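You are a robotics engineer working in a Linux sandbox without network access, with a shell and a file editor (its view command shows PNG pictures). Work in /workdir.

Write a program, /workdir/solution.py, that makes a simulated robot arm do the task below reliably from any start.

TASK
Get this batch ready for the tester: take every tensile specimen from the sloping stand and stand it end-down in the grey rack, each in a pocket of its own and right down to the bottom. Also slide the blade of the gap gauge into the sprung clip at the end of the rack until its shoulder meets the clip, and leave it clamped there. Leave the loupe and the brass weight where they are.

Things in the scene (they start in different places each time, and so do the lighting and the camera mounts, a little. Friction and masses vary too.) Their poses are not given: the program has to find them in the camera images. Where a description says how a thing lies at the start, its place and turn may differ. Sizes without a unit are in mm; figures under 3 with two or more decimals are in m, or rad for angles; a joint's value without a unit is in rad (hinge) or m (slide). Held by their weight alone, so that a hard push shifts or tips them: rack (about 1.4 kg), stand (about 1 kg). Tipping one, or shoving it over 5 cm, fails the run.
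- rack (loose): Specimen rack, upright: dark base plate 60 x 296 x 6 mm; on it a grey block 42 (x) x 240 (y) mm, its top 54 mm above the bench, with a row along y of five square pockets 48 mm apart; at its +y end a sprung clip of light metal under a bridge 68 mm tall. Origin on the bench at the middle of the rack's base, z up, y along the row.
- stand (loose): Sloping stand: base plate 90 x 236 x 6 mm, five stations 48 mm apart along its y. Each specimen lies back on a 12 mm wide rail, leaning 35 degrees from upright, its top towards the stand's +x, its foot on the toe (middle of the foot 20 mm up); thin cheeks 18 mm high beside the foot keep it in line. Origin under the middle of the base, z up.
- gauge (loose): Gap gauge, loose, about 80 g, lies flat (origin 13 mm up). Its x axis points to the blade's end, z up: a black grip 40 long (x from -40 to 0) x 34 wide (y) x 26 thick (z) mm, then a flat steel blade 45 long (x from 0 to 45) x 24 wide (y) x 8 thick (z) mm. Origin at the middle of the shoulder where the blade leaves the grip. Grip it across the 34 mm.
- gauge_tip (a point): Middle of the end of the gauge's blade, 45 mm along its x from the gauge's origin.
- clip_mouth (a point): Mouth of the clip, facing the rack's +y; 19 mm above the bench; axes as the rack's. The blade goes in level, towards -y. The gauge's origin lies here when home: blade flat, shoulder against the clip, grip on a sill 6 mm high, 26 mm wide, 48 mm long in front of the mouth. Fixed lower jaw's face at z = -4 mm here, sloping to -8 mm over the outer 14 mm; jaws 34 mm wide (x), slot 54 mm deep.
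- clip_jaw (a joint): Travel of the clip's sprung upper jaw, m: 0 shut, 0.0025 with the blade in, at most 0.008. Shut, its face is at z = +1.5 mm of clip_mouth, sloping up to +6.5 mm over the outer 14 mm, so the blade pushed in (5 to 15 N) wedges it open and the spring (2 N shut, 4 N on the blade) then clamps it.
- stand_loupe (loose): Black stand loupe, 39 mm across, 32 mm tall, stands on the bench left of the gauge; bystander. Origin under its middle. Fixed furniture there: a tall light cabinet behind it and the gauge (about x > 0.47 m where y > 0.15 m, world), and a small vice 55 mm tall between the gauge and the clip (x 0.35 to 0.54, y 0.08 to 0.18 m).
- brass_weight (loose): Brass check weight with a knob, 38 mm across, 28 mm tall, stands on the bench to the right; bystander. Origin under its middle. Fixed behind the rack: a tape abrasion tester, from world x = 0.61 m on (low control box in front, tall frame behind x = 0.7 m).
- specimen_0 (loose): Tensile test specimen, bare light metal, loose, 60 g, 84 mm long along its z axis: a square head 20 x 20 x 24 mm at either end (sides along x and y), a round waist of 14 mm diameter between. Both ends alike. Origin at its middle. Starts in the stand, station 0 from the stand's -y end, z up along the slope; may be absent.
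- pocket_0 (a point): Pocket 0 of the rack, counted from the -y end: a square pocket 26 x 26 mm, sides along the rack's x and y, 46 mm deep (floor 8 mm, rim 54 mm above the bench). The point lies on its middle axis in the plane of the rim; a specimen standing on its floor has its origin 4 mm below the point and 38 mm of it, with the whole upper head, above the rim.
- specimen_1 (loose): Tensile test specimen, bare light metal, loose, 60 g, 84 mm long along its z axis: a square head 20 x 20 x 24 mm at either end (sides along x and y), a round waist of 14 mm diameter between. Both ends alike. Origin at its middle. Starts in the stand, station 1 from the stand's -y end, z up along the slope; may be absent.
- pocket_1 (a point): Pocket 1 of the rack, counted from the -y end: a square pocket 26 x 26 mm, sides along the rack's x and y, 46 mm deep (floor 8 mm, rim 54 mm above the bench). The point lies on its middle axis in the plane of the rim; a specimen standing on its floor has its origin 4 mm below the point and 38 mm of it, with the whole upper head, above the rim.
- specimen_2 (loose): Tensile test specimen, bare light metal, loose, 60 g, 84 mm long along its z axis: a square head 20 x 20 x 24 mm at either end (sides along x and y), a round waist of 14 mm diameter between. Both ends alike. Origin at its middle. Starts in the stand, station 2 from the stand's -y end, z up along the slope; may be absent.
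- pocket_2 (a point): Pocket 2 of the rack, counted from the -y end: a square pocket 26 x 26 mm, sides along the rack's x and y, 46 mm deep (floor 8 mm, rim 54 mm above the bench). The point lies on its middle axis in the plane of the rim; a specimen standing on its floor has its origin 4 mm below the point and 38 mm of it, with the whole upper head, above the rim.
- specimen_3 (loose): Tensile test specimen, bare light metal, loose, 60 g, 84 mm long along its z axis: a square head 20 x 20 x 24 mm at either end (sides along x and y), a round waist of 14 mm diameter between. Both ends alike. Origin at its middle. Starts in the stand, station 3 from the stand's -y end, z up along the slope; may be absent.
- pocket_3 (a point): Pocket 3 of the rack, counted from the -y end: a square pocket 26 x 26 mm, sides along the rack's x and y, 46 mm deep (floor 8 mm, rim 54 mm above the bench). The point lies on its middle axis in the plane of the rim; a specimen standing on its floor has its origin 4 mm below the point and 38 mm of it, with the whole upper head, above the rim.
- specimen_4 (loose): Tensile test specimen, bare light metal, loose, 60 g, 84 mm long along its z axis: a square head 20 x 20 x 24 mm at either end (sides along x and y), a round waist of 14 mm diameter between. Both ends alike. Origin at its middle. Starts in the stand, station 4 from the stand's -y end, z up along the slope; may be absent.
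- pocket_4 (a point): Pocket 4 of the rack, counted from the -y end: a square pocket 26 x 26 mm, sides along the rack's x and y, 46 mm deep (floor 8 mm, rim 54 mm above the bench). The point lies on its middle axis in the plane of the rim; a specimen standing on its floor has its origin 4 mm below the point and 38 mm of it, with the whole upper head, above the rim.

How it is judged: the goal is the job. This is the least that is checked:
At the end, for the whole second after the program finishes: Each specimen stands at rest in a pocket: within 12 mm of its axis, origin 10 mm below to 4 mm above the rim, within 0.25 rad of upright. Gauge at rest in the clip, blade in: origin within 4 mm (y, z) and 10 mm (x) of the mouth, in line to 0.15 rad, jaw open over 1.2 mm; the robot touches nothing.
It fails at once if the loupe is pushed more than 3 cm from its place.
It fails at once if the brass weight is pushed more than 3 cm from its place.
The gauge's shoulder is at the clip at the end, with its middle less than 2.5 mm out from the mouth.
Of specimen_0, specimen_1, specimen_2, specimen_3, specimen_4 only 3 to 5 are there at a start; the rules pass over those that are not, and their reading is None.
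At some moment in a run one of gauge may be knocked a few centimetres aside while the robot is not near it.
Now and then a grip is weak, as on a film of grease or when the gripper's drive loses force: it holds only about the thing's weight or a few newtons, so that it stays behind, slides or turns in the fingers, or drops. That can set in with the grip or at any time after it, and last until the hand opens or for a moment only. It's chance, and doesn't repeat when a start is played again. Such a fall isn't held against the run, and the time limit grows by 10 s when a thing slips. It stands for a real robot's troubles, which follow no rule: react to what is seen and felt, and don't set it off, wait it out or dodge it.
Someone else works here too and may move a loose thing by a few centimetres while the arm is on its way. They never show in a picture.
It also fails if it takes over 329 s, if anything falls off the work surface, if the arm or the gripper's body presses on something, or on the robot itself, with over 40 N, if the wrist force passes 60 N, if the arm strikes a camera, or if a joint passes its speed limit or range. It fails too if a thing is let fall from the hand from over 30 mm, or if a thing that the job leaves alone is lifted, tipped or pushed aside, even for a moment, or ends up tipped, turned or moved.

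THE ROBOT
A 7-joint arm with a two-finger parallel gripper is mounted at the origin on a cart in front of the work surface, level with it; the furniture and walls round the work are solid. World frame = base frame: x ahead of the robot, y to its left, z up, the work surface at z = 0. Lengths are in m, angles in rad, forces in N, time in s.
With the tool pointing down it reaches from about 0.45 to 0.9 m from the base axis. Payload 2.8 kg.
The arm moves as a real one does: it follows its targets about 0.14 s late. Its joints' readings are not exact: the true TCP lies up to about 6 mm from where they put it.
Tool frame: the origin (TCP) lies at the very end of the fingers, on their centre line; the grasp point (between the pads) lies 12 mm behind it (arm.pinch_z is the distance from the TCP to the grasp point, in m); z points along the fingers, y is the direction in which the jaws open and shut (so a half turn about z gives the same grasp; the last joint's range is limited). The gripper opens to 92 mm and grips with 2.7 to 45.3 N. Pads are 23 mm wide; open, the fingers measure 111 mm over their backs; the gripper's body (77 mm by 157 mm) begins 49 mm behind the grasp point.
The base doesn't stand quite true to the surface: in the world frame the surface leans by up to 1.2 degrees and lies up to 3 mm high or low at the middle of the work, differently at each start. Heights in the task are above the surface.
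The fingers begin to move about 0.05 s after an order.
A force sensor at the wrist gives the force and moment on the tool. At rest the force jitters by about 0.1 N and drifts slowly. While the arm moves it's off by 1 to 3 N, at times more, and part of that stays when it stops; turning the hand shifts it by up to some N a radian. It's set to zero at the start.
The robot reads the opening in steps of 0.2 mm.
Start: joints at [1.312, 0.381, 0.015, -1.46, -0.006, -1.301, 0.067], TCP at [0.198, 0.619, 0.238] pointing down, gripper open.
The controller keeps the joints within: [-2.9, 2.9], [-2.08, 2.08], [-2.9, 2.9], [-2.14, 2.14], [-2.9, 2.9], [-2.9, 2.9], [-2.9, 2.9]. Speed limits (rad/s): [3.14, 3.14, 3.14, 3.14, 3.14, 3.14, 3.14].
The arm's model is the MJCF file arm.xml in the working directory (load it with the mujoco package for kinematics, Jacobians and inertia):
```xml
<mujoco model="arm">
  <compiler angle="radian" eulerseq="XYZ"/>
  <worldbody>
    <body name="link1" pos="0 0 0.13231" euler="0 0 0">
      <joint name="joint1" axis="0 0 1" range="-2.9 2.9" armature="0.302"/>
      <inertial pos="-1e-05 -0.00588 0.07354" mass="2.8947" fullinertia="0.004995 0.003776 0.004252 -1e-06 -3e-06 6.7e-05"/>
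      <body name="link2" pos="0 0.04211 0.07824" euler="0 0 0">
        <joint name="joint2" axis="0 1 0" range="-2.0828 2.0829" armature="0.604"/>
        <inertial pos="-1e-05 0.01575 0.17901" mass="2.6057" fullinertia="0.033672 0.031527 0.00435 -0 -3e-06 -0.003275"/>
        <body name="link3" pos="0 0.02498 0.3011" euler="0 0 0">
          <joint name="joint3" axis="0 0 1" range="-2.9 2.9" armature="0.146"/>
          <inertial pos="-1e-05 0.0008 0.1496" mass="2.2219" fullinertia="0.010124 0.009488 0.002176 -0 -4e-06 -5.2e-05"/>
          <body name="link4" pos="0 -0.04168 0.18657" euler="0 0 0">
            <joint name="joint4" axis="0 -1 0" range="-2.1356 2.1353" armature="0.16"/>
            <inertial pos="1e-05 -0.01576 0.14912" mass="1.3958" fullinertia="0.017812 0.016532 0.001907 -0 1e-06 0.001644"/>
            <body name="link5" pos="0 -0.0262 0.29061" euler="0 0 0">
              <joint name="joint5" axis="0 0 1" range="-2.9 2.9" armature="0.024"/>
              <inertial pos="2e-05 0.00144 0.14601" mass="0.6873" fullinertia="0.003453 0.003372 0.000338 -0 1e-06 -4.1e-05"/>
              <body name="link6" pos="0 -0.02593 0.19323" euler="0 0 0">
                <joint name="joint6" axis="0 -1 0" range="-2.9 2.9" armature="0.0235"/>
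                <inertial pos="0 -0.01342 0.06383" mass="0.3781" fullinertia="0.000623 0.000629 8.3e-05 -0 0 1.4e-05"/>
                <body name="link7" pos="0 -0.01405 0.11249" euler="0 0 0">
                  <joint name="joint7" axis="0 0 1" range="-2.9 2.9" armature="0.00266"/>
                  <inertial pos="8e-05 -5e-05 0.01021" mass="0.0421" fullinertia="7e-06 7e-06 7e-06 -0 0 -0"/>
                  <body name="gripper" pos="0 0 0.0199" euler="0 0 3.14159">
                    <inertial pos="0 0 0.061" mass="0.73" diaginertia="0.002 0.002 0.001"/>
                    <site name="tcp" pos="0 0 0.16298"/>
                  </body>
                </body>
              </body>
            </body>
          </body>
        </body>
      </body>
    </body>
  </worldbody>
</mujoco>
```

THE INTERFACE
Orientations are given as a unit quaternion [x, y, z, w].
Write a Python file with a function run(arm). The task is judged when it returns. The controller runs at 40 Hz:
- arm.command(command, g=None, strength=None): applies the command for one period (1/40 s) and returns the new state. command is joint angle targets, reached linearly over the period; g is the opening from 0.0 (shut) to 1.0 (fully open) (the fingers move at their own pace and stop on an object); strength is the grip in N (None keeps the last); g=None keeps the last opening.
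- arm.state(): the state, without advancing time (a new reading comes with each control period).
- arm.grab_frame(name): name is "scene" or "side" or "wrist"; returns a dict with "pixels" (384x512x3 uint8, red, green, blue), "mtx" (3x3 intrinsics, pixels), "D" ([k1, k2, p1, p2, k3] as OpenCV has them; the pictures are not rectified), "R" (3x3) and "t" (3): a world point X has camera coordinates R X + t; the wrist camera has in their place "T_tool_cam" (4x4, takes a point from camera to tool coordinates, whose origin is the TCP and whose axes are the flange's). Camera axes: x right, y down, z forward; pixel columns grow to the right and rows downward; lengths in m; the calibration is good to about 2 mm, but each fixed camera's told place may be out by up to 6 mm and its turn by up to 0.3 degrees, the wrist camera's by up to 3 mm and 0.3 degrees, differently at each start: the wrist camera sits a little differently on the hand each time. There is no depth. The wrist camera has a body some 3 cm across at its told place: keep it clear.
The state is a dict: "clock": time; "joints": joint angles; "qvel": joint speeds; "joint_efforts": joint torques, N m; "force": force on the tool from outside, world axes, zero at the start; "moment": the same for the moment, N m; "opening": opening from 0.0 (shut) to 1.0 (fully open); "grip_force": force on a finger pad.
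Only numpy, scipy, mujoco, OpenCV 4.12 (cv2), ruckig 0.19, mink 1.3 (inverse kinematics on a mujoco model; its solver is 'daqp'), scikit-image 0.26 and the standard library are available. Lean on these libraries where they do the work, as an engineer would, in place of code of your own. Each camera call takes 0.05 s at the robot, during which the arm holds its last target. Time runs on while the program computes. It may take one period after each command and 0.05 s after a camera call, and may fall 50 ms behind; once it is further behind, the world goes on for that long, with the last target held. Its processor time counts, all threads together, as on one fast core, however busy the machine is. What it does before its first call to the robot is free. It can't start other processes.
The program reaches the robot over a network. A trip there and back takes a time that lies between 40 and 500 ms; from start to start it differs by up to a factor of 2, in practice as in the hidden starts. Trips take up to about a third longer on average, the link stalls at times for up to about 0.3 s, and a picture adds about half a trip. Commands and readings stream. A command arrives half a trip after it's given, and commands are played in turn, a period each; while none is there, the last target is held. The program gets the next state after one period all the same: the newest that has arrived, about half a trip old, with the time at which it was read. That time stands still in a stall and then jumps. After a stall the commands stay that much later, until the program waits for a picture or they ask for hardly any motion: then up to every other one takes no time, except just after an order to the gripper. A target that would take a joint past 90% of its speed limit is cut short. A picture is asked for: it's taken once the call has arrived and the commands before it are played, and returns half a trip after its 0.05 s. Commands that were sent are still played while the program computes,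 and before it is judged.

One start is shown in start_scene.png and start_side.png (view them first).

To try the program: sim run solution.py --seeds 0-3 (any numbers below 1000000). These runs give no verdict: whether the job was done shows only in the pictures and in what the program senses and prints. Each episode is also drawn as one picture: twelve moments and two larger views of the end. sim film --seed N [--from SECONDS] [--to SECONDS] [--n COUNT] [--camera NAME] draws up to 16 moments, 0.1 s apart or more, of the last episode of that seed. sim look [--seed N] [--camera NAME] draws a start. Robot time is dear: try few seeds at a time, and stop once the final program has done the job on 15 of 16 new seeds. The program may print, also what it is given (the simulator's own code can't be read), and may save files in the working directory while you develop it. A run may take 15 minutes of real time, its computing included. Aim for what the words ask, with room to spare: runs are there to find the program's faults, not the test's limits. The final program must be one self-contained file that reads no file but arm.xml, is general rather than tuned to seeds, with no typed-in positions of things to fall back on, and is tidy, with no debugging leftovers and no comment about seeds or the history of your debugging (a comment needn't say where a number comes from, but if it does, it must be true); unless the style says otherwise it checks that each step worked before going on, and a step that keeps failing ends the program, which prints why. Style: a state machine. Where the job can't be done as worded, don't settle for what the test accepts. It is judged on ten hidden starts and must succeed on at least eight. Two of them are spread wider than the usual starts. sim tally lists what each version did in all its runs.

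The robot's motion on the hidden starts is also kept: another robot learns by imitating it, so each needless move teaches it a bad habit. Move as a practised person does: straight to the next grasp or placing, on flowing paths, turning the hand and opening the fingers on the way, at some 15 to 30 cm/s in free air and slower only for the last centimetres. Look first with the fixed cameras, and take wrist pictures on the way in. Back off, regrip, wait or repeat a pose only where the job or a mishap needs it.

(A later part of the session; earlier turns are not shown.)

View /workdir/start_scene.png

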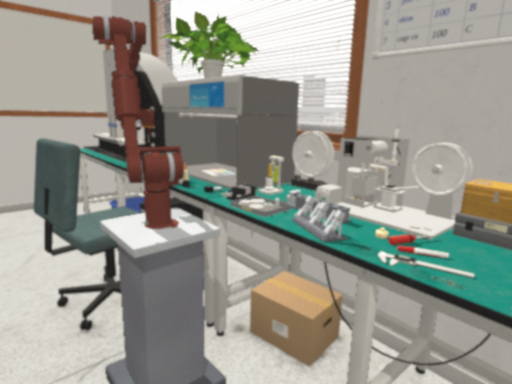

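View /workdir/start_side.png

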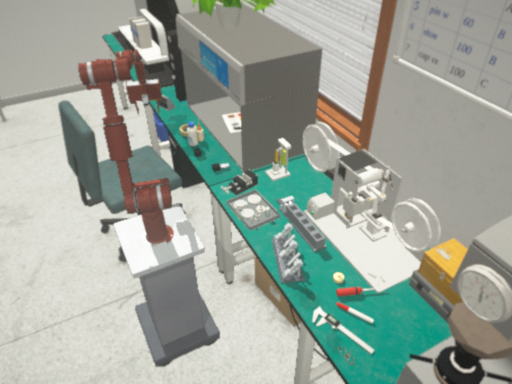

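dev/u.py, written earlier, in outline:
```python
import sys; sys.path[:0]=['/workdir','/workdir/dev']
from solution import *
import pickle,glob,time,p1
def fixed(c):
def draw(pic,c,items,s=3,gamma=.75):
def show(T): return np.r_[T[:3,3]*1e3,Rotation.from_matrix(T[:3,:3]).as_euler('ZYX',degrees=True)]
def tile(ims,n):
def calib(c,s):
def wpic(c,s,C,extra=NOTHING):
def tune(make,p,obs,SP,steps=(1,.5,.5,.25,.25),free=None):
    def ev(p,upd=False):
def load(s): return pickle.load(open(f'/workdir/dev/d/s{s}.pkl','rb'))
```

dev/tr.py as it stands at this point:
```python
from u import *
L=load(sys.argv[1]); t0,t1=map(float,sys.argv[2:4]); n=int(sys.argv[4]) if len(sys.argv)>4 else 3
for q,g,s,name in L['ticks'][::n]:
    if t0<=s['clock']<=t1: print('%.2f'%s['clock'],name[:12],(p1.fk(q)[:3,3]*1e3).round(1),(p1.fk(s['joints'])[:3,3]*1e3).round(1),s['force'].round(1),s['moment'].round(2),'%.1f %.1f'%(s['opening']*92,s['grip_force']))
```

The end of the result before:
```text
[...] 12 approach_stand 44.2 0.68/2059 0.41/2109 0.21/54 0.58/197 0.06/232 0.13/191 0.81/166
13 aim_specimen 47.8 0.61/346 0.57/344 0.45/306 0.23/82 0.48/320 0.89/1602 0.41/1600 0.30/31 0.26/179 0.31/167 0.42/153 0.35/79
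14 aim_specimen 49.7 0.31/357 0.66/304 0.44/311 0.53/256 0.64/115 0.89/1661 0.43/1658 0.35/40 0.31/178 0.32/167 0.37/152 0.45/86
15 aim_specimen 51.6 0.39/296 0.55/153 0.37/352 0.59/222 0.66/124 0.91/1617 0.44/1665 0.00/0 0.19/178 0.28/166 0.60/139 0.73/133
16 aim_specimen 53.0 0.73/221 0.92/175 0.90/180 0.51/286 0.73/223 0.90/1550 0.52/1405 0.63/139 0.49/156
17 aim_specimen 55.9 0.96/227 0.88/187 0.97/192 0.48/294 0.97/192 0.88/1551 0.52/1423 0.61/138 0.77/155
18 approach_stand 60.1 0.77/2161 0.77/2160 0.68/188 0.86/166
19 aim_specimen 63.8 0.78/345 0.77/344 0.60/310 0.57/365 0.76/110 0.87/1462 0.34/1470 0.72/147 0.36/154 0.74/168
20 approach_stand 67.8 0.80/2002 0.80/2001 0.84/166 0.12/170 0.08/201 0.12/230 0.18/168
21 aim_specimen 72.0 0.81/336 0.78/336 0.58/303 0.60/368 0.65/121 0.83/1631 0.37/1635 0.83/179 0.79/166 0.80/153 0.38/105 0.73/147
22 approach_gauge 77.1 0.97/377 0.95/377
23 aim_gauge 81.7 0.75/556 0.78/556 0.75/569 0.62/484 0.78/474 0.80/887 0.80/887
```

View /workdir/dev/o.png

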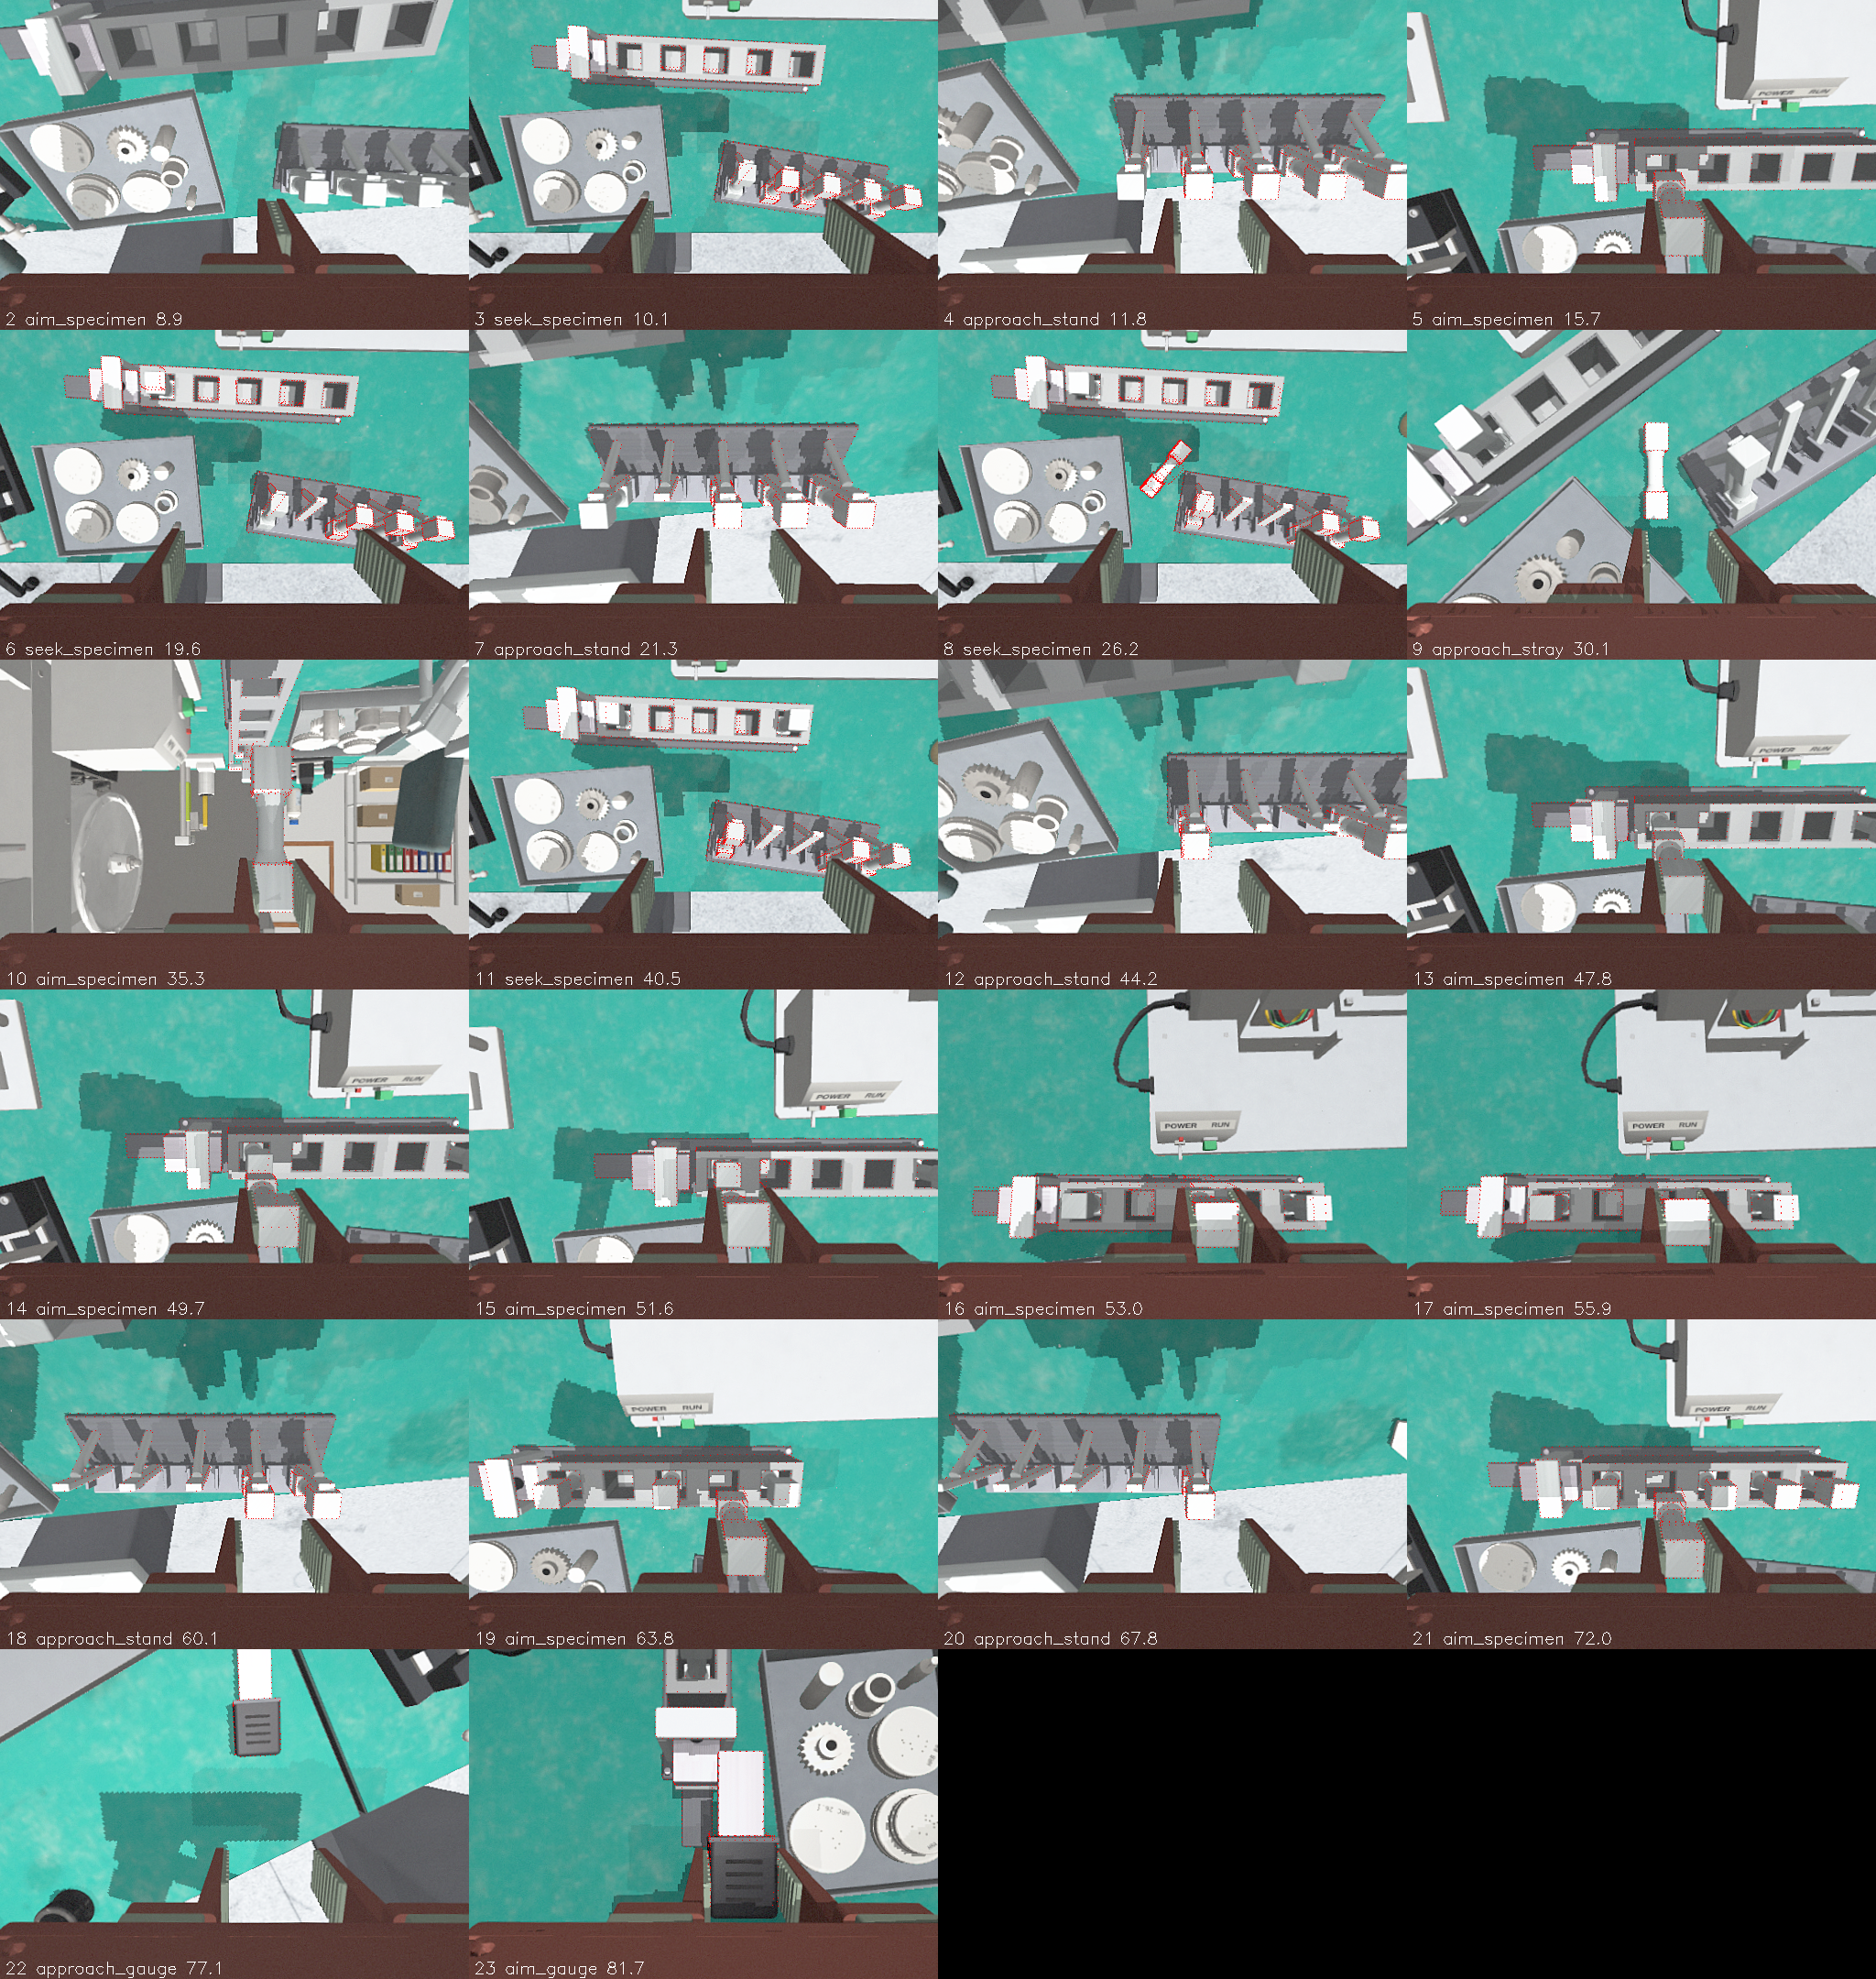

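```bash
cd /workdir && cat dev/t11.py | head -30; cat > dev/t16.py <<'E'
from u import *
ims=[]
for s,ks in ((804,(2,5)),(805,(6,11,-1))):
    L=load(s)
    for k in ks:
        k%=len(L['frames']); n,c,st,name=L['frames'][k]
        fits=[f for f in L['fits'] if f[0]==k]
        pic=Picture(c,fits[0][3],Shape(**fits[0][2]),2); R=max(fits[:2],key=lambda f:f[6])[5]
        pic.blockers+=RACK.at(R)
        sp=[f for f in fits[2:] if len(f[1]['corners'])==3][:5]
        im=draw(pic,c,[(SPECIMEN,f[5]) for f in sp],4,1)
        y=int(pic.project(apply(inv(pic.camera),R[:3,3]+[0,0,.054]))[1]*4); ims.append(im[max(0,y-170):max(0,y-170)+340,100:1900]); print(s,k,[round(f[6],2) for f in sp])
cv2.imwrite('dev/o.png',np.vstack(ims))
E
python dev/t16.py
```

View /workdir/dev/o.png

```text
from u import *
F=lambda f:'%.2f/%.2f/%d'%(f.support,f.lighter,f.length)
for s in (900,901,902,903):
    for k,c,st,a,b,m in views(s,'approach_stand','seek_specimen'):
        if s==901 and k>17: continue
        pic=wpic(c,st,m,STAND.at(b['stand'])); print(s,k,'stations',a['waiting'],*[F(pic.refine(SPECIMEN,b['stand']@T,IN_STATION,reaches=(3,2,2))) for T in STATIONS])
for s in (900,901,902,903):
    for k,c,st,a,b,m in views(s,'aim_specimen','seek_specimen'):
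        if s==901 and k>17: continue
        X=p1.fk(st['joints']); pic=wpic(c,st,m,RACK.at(b['rack'])+(SPECIMEN.at(X@inv(head_grasp())) if st['opening']<.3 else NOTHING))
        print(s,k,'pockets',a['filled'],*[F(pic.find(SPECIMEN,turned(b['rack']@T,(-.15,0,.15)),square(.004,.001),IN_POCKET)) for T in POCKETS])
804 2 [np.float64(0.39), np.float64(0.62), np.float64(0.55), np.float64(0.37), np.float64(0.37)]
804 5 [np.float64(0.39), np.float64(0.63), np.float64(0.63), np.float64(0.41), np.float64(0.4)]
805 6 [np.float64(0.38), np.float64(0.65), np.float64(0.63), np.float64(0.72), np.float64(0.53)]
805 11 [np.float64(0.36), np.float64(0.66), np.float64(0.68), np.float64(0.54), np.float64(0.48)]
805 25 [np.float64(0.84), np.float64(0.66), np.float64(0.68), np.float64(0.61), np.float64(0.58)]
```

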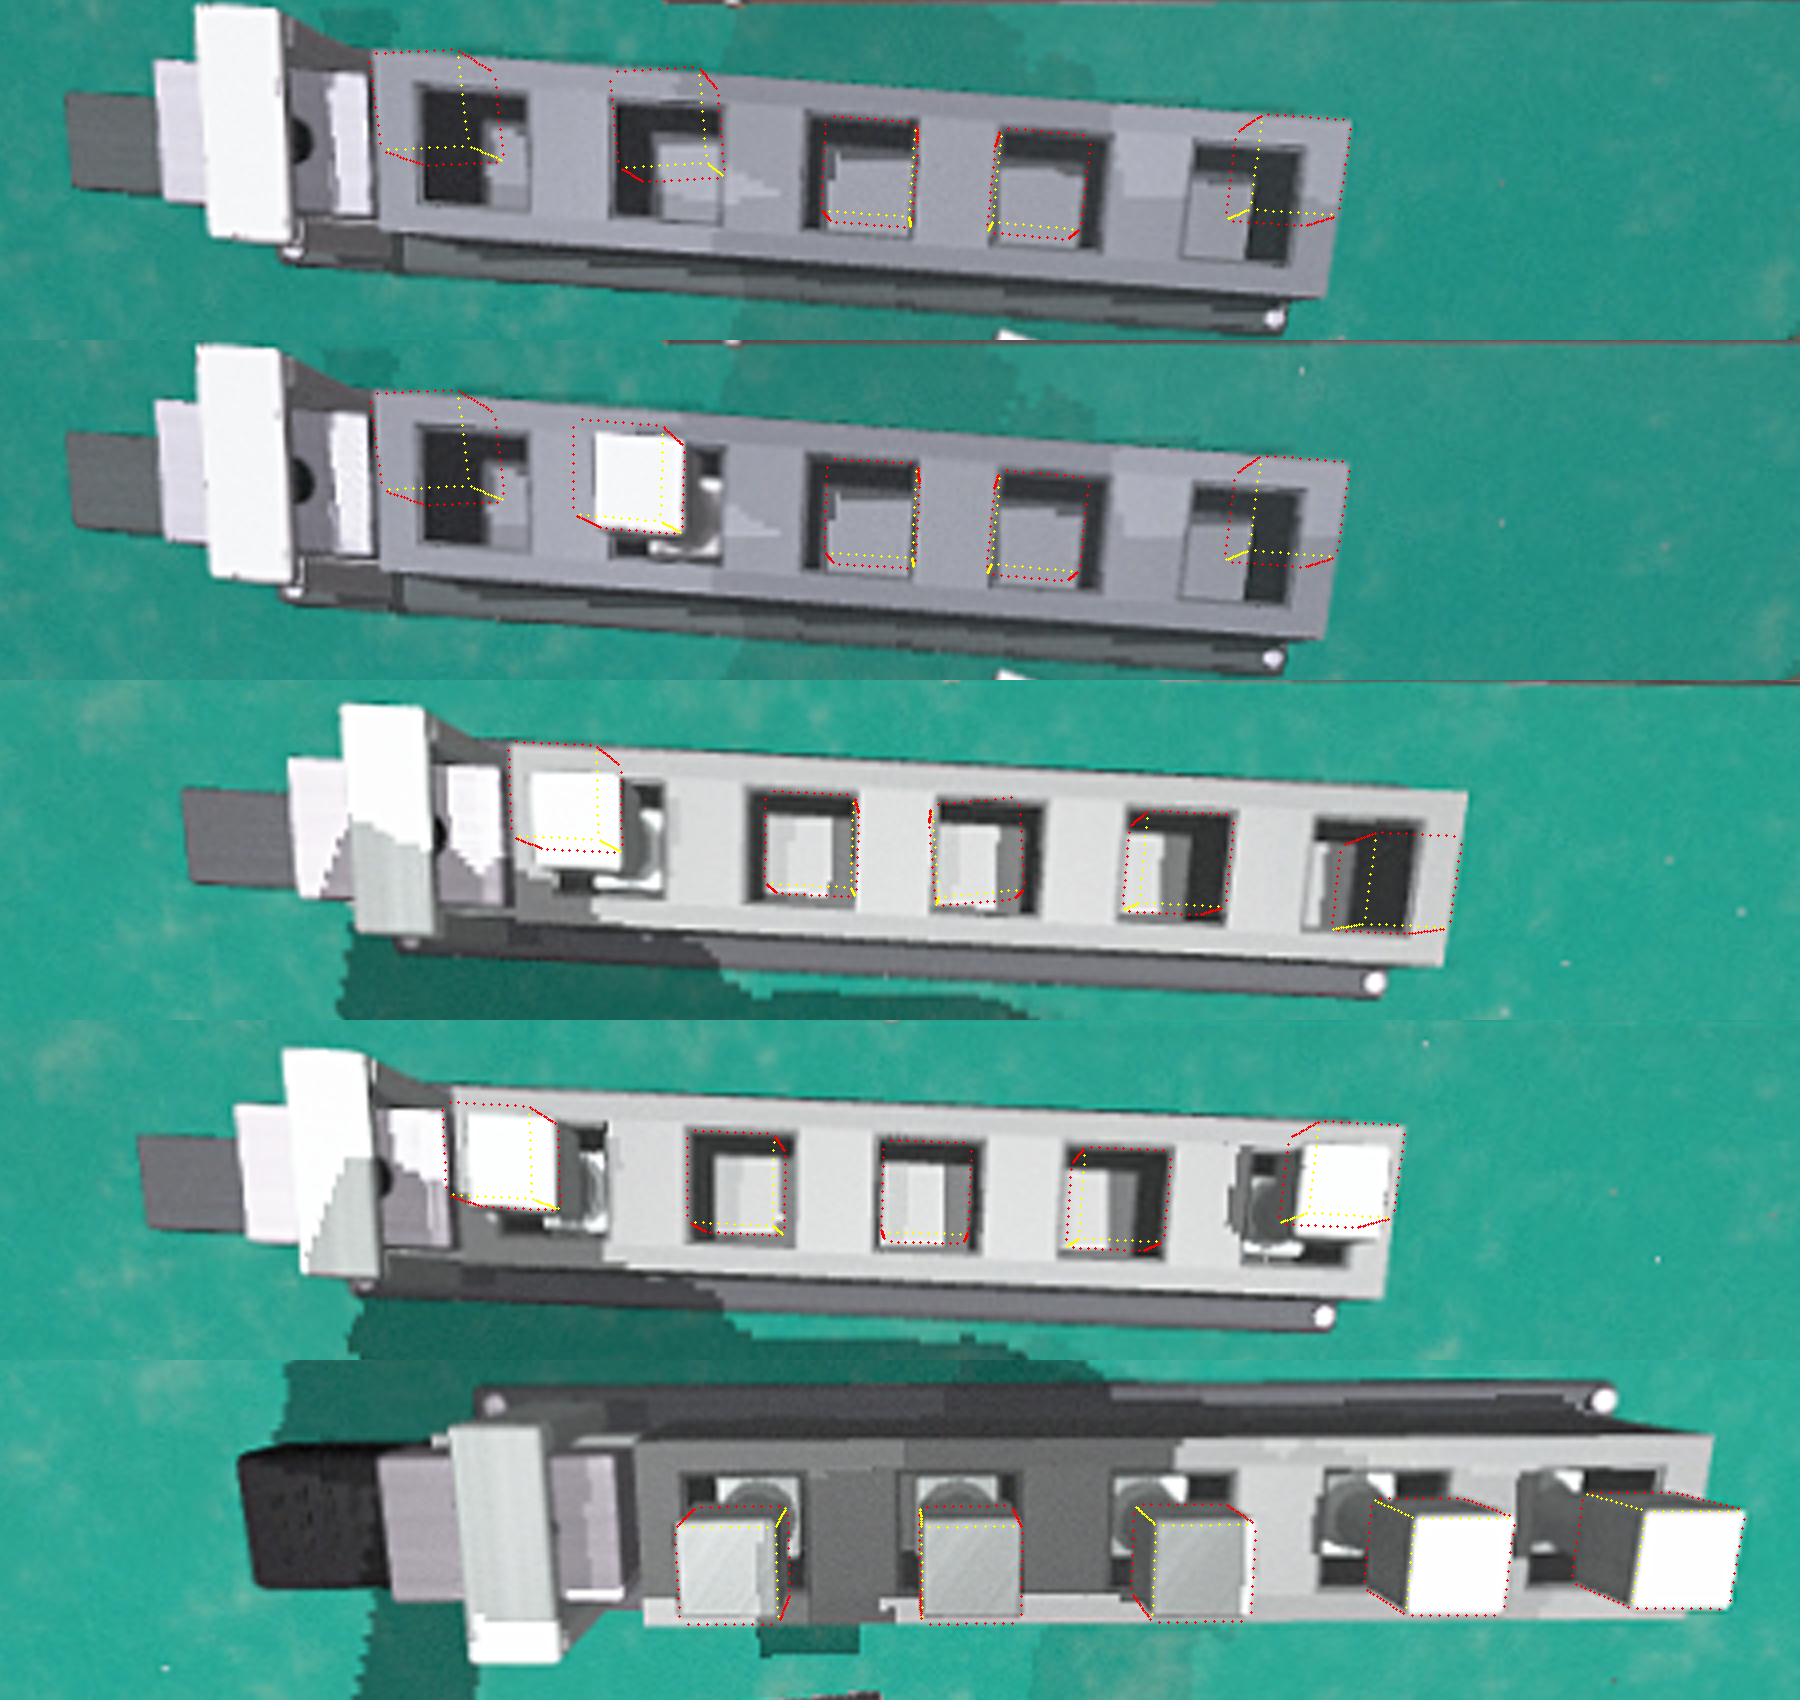

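```bash
cd /workdir && cat > dev/t17.py <<'E'
from u import *
TOP=box((-9.6,9.6),(-9.6,9.6),(41.9,42),LIGHT,0,creases=False,spacing=1.5)
truth={(804,k):set() for k in (2,4)}; truth.update({(804,5):{3},(804,7):{3},(805,3):set(),(805,5):set(),(805,6):{4},(805,8):{4},(805,11):{0,4},(805,13):{0,4},(805,14):{0,4},(805,15):{0,4},(805,16):{0,4},(805,17):{0,4},(805,19):{0,2,4},(805,21):{0,1,2,4},(805,25):set(range(5))})
rows=[]
for s in (0,1,2,3,804,805):
    for k,c,st,a,b,m in views(s,'aim_specimen','seek_specimen','inspect'):
        if s>800 and (s,k) not in truth: continue
        tr=truth.get((s,k),a['filled']); name=load(s)['frames'][k][3]
        X=p1.fk(st['joints']); pic=wpic(c,st,m,RACK.at(b['rack'])+(SPECIMEN.at(X@b['held']) if name=='aim_specimen' and b['held'] is not None else NOTHING))
        for i,P in enumerate(POCKETS):
            T=b['rack']@P; v=pic.camera[:3,3]-T[:3,3]; ang=np.degrees(np.arccos(unit(v)[2]))
            A=pic.find(SPECIMEN,turned(T,(-.15,0,.15)),square(.004,.001),IN_POCKET)
            t=time.time()
            B=max((pic.refine(TOP,shifted(T,o),IN_POCKET*(.6,.6,1,1,1,1),prior=T,reaches=(3,2,2)) for o in [(0,0,0)]+list(square(.002,.004))),key=lambda f:f.lighter); t=time.time()-t
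            C=pic.refine(SPECIMEN,B.pose,IN_POCKET*.3,reaches=(2,))
            rows.append((i in tr,s,k,i,name[:4],ang,A.support,A.length,B.support,B.lighter,B.length,C.support,C.length))
print(t)
for f in (True,False):
    print('filled' if f else 'empty')
    R=[r for r in rows if r[0]==f and r[10]>60]
    R.sort(key=lambda r:r[9]*(1 if f else -1)); print(len(R))
    for r in R[:22]: print('  %d %d p%d %s ang %.0f  A %.2f/%d  B %.2f/%.2f/%d C %.2f/%d'%r[1:])
E
python dev/t17.py
```

```text
0.014332294464111328
filled
88
  805 15 p4 aim_ ang 11  A 0.73/133  B 0.57/0.57/97 C 0.68/130
  805 25 p3 insp ang 10  A 0.61/130  B 0.69/0.67/96 C 0.53/130
  3 20 p2 insp ang 22  A 0.79/176  B 0.93/0.69/115 C 0.80/176
  805 25 p2 insp ang 15  A 0.68/137  B 0.71/0.71/96 C 0.53/137
  3 19 p2 insp ang 22  A 0.77/175  B 0.96/0.71/115 C 0.77/175
  3 18 p2 insp ang 22  A 0.76/172  B 0.94/0.73/113 C 0.78/172
  805 25 p1 insp ang 22  A 0.66/148  B 0.75/0.75/97 C 0.67/148
  1 10 p3 aim_ ang 29  A 0.75/173  B 0.86/0.77/105 C 0.72/173
  805 25 p4 insp ang 13  A 0.58/133  B 0.81/0.81/96 C 0.65/133
  0 12 p1 aim_ ang 16  A 0.75/148  B 0.81/0.81/104 C 0.75/148
  805 19 p4 aim_ ang 28  A 0.74/168  B 0.83/0.83/105 C 0.74/168
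  0 6 p3 aim_ ang 16  A 0.67/148  B 0.84/0.84/104 C 0.70/148
  805 19 p0 aim_ ang 20  A 0.54/154  B 0.84/0.84/104 C 0.67/153
  805 14 p4 aim_ ang 14  A 0.45/86  B 0.90/0.84/65 C 0.60/100
  0 18 p2 insp ang 23  A 0.81/174  B 0.87/0.87/114 C 0.80/174
  0 10 p2 aim_ ang 16  A 0.70/148  B 0.88/0.88/104 C 0.71/148
  0 18 p1 insp ang 31  A 0.78/191  B 0.89/0.89/115 C 0.79/195
  3 19 p3 insp ang 14  A 0.75/161  B 0.96/0.90/114 C 0.74/162
  3 8 p1 aim_ ang 15  A 0.78/148  B 0.90/0.90/104 C 0.78/148
  0 16 p1 insp ang 31  A 0.80/189  B 0.91/0.91/113 C 0.79/193
  0 16 p2 insp ang 23  A 0.80/173  B 0.92/0.92/113 C 0.81/173
  0 17 p2 insp ang 23  A 0.80/175  B 0.92/0.92/115 C 0.80/175
empty
106
  805 15 p2 aim_ ang 25  A 0.28/166  B 0.54/0.54/105 C 0.31/170
  805 13 p2 aim_ ang 27  A 0.31/167  B 0.54/0.54/104 C 0.33/171
  804 7 p4 seek ang 18  A 0.37/135  B 0.54/0.52/91 C 0.39/135
  805 3 p0 seek ang 19  A 0.40/128  B 0.52/0.52/88 C 0.36/130
  805 14 p2 aim_ ang 27  A 0.32/167  B 0.52/0.52/104 C 0.33/170
  804 7 p0 seek ang 15  A 0.40/129  B 0.61/0.50/91 C 0.40/129
  804 5 p0 seek ang 15  A 0.39/128  B 0.59/0.50/90 C 0.39/128
  804 2 p0 seek ang 15  A 0.39/128  B 0.57/0.50/91 C 0.39/128
  805 8 p0 seek ang 17  A 0.52/125  B 0.50/0.50/88 C 0.36/128
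  805 5 p2 aim_ ang 28  A 0.31/166  B 0.50/0.50/104 C 0.33/170
  2 2 p4 aim_ ang 17  A 0.36/152  B 0.50/0.50/105 C 0.36/152
  1 8 p0 aim_ ang 22  A 0.35/155  B 0.52/0.50/104 C 0.35/155
  3 4 p4 aim_ ang 21  A 0.34/158  B 0.48/0.48/105 C 0.34/158
  804 4 p1 aim_ ang 29  A 0.29/165  B 0.46/0.46/103 C 0.30/168
  805 15 p1 aim_ ang 33  A 0.19/178  B 0.48/0.46/105 C 0.22/179
  1 4 p1 aim_ ang 29  A 0.28/167  B 0.46/0.46/104 C 0.29/171
  1 6 p4 aim_ ang 22  A 0.26/158  B 0.50/0.46/104 C 0.32/157
  2 6 p3 aim_ ang 28  A 0.28/169  B 0.44/0.44/104 C 0.28/169
  0 8 p0 seek ang 3  A 0.63/99  B 0.67/0.43/87 C 0.59/100
  805 5 p1 aim_ ang 35  A 0.32/178  B 0.48/0.42/104 C 0.26/178
  805 14 p1 aim_ ang 34  A 0.31/178  B 0.42/0.42/104 C 0.24/178
  805 13 p1 aim_ ang 34  A 0.26/179  B 0.44/0.41/105 C 0.24/179
```

```bash
cd /workdir && cat > dev/t18.py <<'E'
from u import *
ims=[]
for s,k0,fl in ((804,9,{3}),(804,11,{3}),(805,10,{4})):
    V={v[0]:v for v in views(s,'aim_specimen')}
    k,c,st,a,b,m=V[k0]; R0=V[9 if s==804 else 10][3]['rack']
    X=p1.fk(st['joints']); pic=wpic(c,st,m,SPECIMEN.at(X@b['held'])); sc=Scene(); sc.filled=fl; sh=sc.shape('rack')
    print(s,k,'held',show(b['held']),'was',show(a['held']),'used',show(inv(R0)@b['rack']))
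    for sp in (np.array([.003,.003,.002,.004,.004,.01]),LEVEL_KNOWN):
        f=pic.refine(sh,R0,sp); print('  ',f.support,f.length,show(inv(POCKETS[0])@inv(R0)@f.pose@POCKETS[0]))
        g=pic.find(sh,turned(R0,(-.01,0,.01)),square(.008,.002),sp,keep=3); print('  f',g.support,g.length,show(inv(POCKETS[0])@inv(R0)@g.pose@POCKETS[0]))
    ims+= [draw(pic,c,[(sh,T),(SPECIMEN,X@b['held'])],4)[:650,700:1500] for T in (R0,f.pose)]
cv2.imwrite('dev/o.png',tile(ims,2))
E
python dev/t18.py; python dev/tr.py 804 38.6 41 3
```

View /workdir/dev/o.png

```text
804 9 held [ 25.65  -0.52   3.54  -0.15  75.21 179.97] was [  27.27   -0.32    2.5     0.     76.   -180.  ] used [-0.99 15.29 -1.19 -0.27 -0.01  0.11]
   0.768867115924528 504.12085138987624 [-1.92 -6.63 -2.42 -0.36 -0.02  0.47]
  f 0.6608853532675258 522.1197861614725 [-1.29 12.16 -0.78 -0.2   0.06  0.04]
   0.7338530861257875 507.30492150825296 [-1.52 -8.63 -1.51 -0.25  0.05  0.37]
  f 0.7069489213885835 531.3404827359204 [-1.51 14.83 -1.37 -0.25 -0.01  0.17]
804 11 held [  25.25   -0.34    3.54   -0.02   74.92 -179.98] was [ 25.31  -0.39   3.42  -0.07  75.06 180.  ] used [-1.15 14.65 -2.37 -0.39 -0.12  0.53]
   0.7048656453008759 481.9213681959778 [-1.98  4.96 -2.6  -0.34 -0.07 -0.11]
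  f 0.7486474278697917 487.7076843761599 [-1.73 12.28 -2.45 -0.25 -0.07  0.22]
   0.7148220884930702 479.078289970243 [-2.07  6.41 -2.84 -0.38 -0.08 -0.07]
  f 0.7805550101036361 489.2979393122461 [-1.94 13.23 -2.86 -0.35 -0.06  0.32]
805 10 held [ 25.55  -0.11   4.45  -0.08  72.93 179.87] was [  27.68   -0.48    1.48    0.     76.   -180.  ] used [-0.09 -1.19 -1.28  0.42 -0.12  0.26]
   0.7639509712676458 460.64396643504904 [ 0.67 -1.3  -1.89  0.43 -0.13  0.29]
  f 0.7688394168054732 466.0717137640634 [ 0.67 -2.11 -1.63  0.41 -0.11  0.28]
   0.7584817540258777 461.52065399207 [ 0.75 -1.75 -1.71  0.47 -0.14  0.29]
  f 0.7584847323116846 461.5792751501593 [ 0.75 -1.77 -1.7   0.47 -0.14  0.29]
38.80 insert_speci [ 559.5 -330.3  182. ] [ 559.3 -330.8  182.2] [5.5 0.6 0.5] [-0.65  0.04 -0.16] 20.0 34.7
38.83 insert_speci [ 559.4 -329.2  181.3] [ 559.3 -330.8  182.2] [5.5 0.6 0.5] [-0.66  0.03 -0.17] 20.0 34.7
38.94 insert_speci [ 559.2 -326.4  178.8] [ 559.2 -330.9  182.1] [5.5 0.5 0.5] [-0.65  0.04 -0.18] 20.0 34.7
39.02 insert_speci [ 558.9 -322.6  173.6] [ 559.3 -330.8  182.1] [5.6 0.7 0.5] [-0.64  0.03 -0.16] 20.0 34.7
39.09 insert_speci [ 558.6 -319.2  165.7] [ 559.3 -330.7  182.1] [5.8 0.7 0.5] [-0.65  0.04 -0.17] 20.0 34.7
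39.15 insert_speci [ 558.4 -317.4  156. ] [ 559.4 -330.5  182.1] [5.6 0.5 0.7] [-0.64  0.04 -0.17] 20.0 34.7
39.24 insert_speci [ 558.3 -317.1  146.7] [ 560.  -328.8  179.6] [5.5 1.  0.4] [-0.63  0.03 -0.18] 20.0 34.7
39.32 insert_speci [ 558.2 -317.2  139. ] [ 559.6 -325.5  175. ] [5.6 1.2 0.9] [-0.64  0.04 -0.17] 20.0 34.7
39.39 insert_speci [ 558.1 -317.3  133.3] [ 559.3 -321.9  169.1] [5.  0.7 1.6] [-0.62  0.04 -0.17] 20.0 34.7
39.48 insert_speci [ 558.1 -317.3  128.8] [ 559.1 -318.9  162.2] [5.5 0.4 0.7] [-0.58  0.03 -0.18] 20.0 34.7
39.54 insert_speci [ 558.  -317.4  124.7] [ 559.1 -317.6  155.1] [5.7 0.2 1.3] [-0.64  0.03 -0.17] 20.0 34.7
39.62 insert_speci [ 558.  -317.5  120.5] [ 558.9 -316.9  145.5] [ 6.7  1.5 -0.1] [-0.65  0.04 -0.17] 20.0 34.7
39.69 insert_speci [ 557.9 -317.6  116.4] [ 558.5 -317.   138.9] [6.2 0.6 1.3] [-0.65  0.05 -0.17] 20.0 34.7
39.76 insert_speci [ 557.9 -317.6  112.1] [ 558.2 -317.2  133.6] [ 5.2  1.7 -0.1] [-0.65  0.04 -0.14] 20.0 34.7
39.85 insert_speci [ 557.8 -317.7  107.4] [ 558.2 -317.2  127.8] [5.7 1.2 1. ] [-0.64  0.03 -0.18] 20.0 34.7
39.92 insert_speci [ 557.7 -317.8  102.2] [ 558.1 -316.7  126.7] [ 5.4 -0.7  7.5] [ 0.4   0.   -0.19] 20.0 34.6
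39.98 insert_speci [ 558.  -317.   120.8] [ 558.  -316.5  126.5] [ 4.8 -1.2 19.3] [ 2.31  0.05 -0.05] 20.0 34.6
40.08 insert_speci [ 558.1 -316.7  126.7] [ 558.3 -316.8  126.2] [ 2.6 -0.7 30.7] [4.05 0.15 0.17] 19.8 34.6
40.14 insert_speci [ 558.1 -316.7  127. ] [ 558.7 -317.1  126. ] [ 3.4 -1.4 36.8] [5.37 0.11 0.23] 19.8 34.8
40.19 insert_speci [ 558.1 -316.7  128.4] [ 559.  -317.5  125.8] [ 1.3  0.8 41.4] [6.33 0.17 0.53] 19.8 34.8
40.19 insert_speci [ 558.1 -316.7  131.8] [ 559.  -317.5  125.8] [ 1.3  0.8 41.4] [6.33 0.17 0.53] 19.8 34.8
40.35 insert_speci [ 558.2 -316.7  137.3] [ 558.9 -317.2  126.3] [6.2 1.1 7.8] [ 0.6  -0.06 -0.27] 19.8 34.8
40.44 insert_speci [ 558.3 -316.6  144.2] [ 559.2 -317.1  126.3] [5.9 1.  7. ] [ 0.42 -0.01 -0.19] 19.8 34.8
40.52 insert_speci [ 558.3 -316.6  151.7] [ 559.1 -317.   126.4] [6.3 0.4 5.3] [ 0.19 -0.03 -0.26] 19.8 34.8
40.60 insert_speci [ 558.4 -316.6  159.2] [ 557.9 -317.1  126.6] [5.7 0.9 0.3] [-0.66  0.04 -0.16] 19.8 34.8
40.67 insert_speci [ 558.5 -316.5  166.4] [ 557.4 -316.9  129.1] [ 5.9  0.9 -0.2] [-0.69  0.05 -0.14] 19.8 34.8
40.73 insert_speci [ 558.6 -316.5  172.5] [ 557.5 -316.8  132.9] [ 6.4  0.2 -0. ] [-0.67  0.03 -0.18] 19.8 34.8
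40.82 insert_speci [ 558.6 -316.5  176.6] [ 557.6 -316.7  142. ] [ 5.1 -0.1  0.1] [-0.65  0.03 -0.18] 19.8 34.8
40.90 insert_speci [ 558.6 -316.5  178.5] [ 557.7 -316.5  150.8] [6.  0.8 0.2] [-0.65  0.03 -0.18] 19.8 34.8
40.97 insert_speci [ 558.6 -316.5  179.1] [ 557.7 -316.3  157.7] [5.6 1.6 0.8] [-0.64  0.04 -0.16] 19.8 34.8
```

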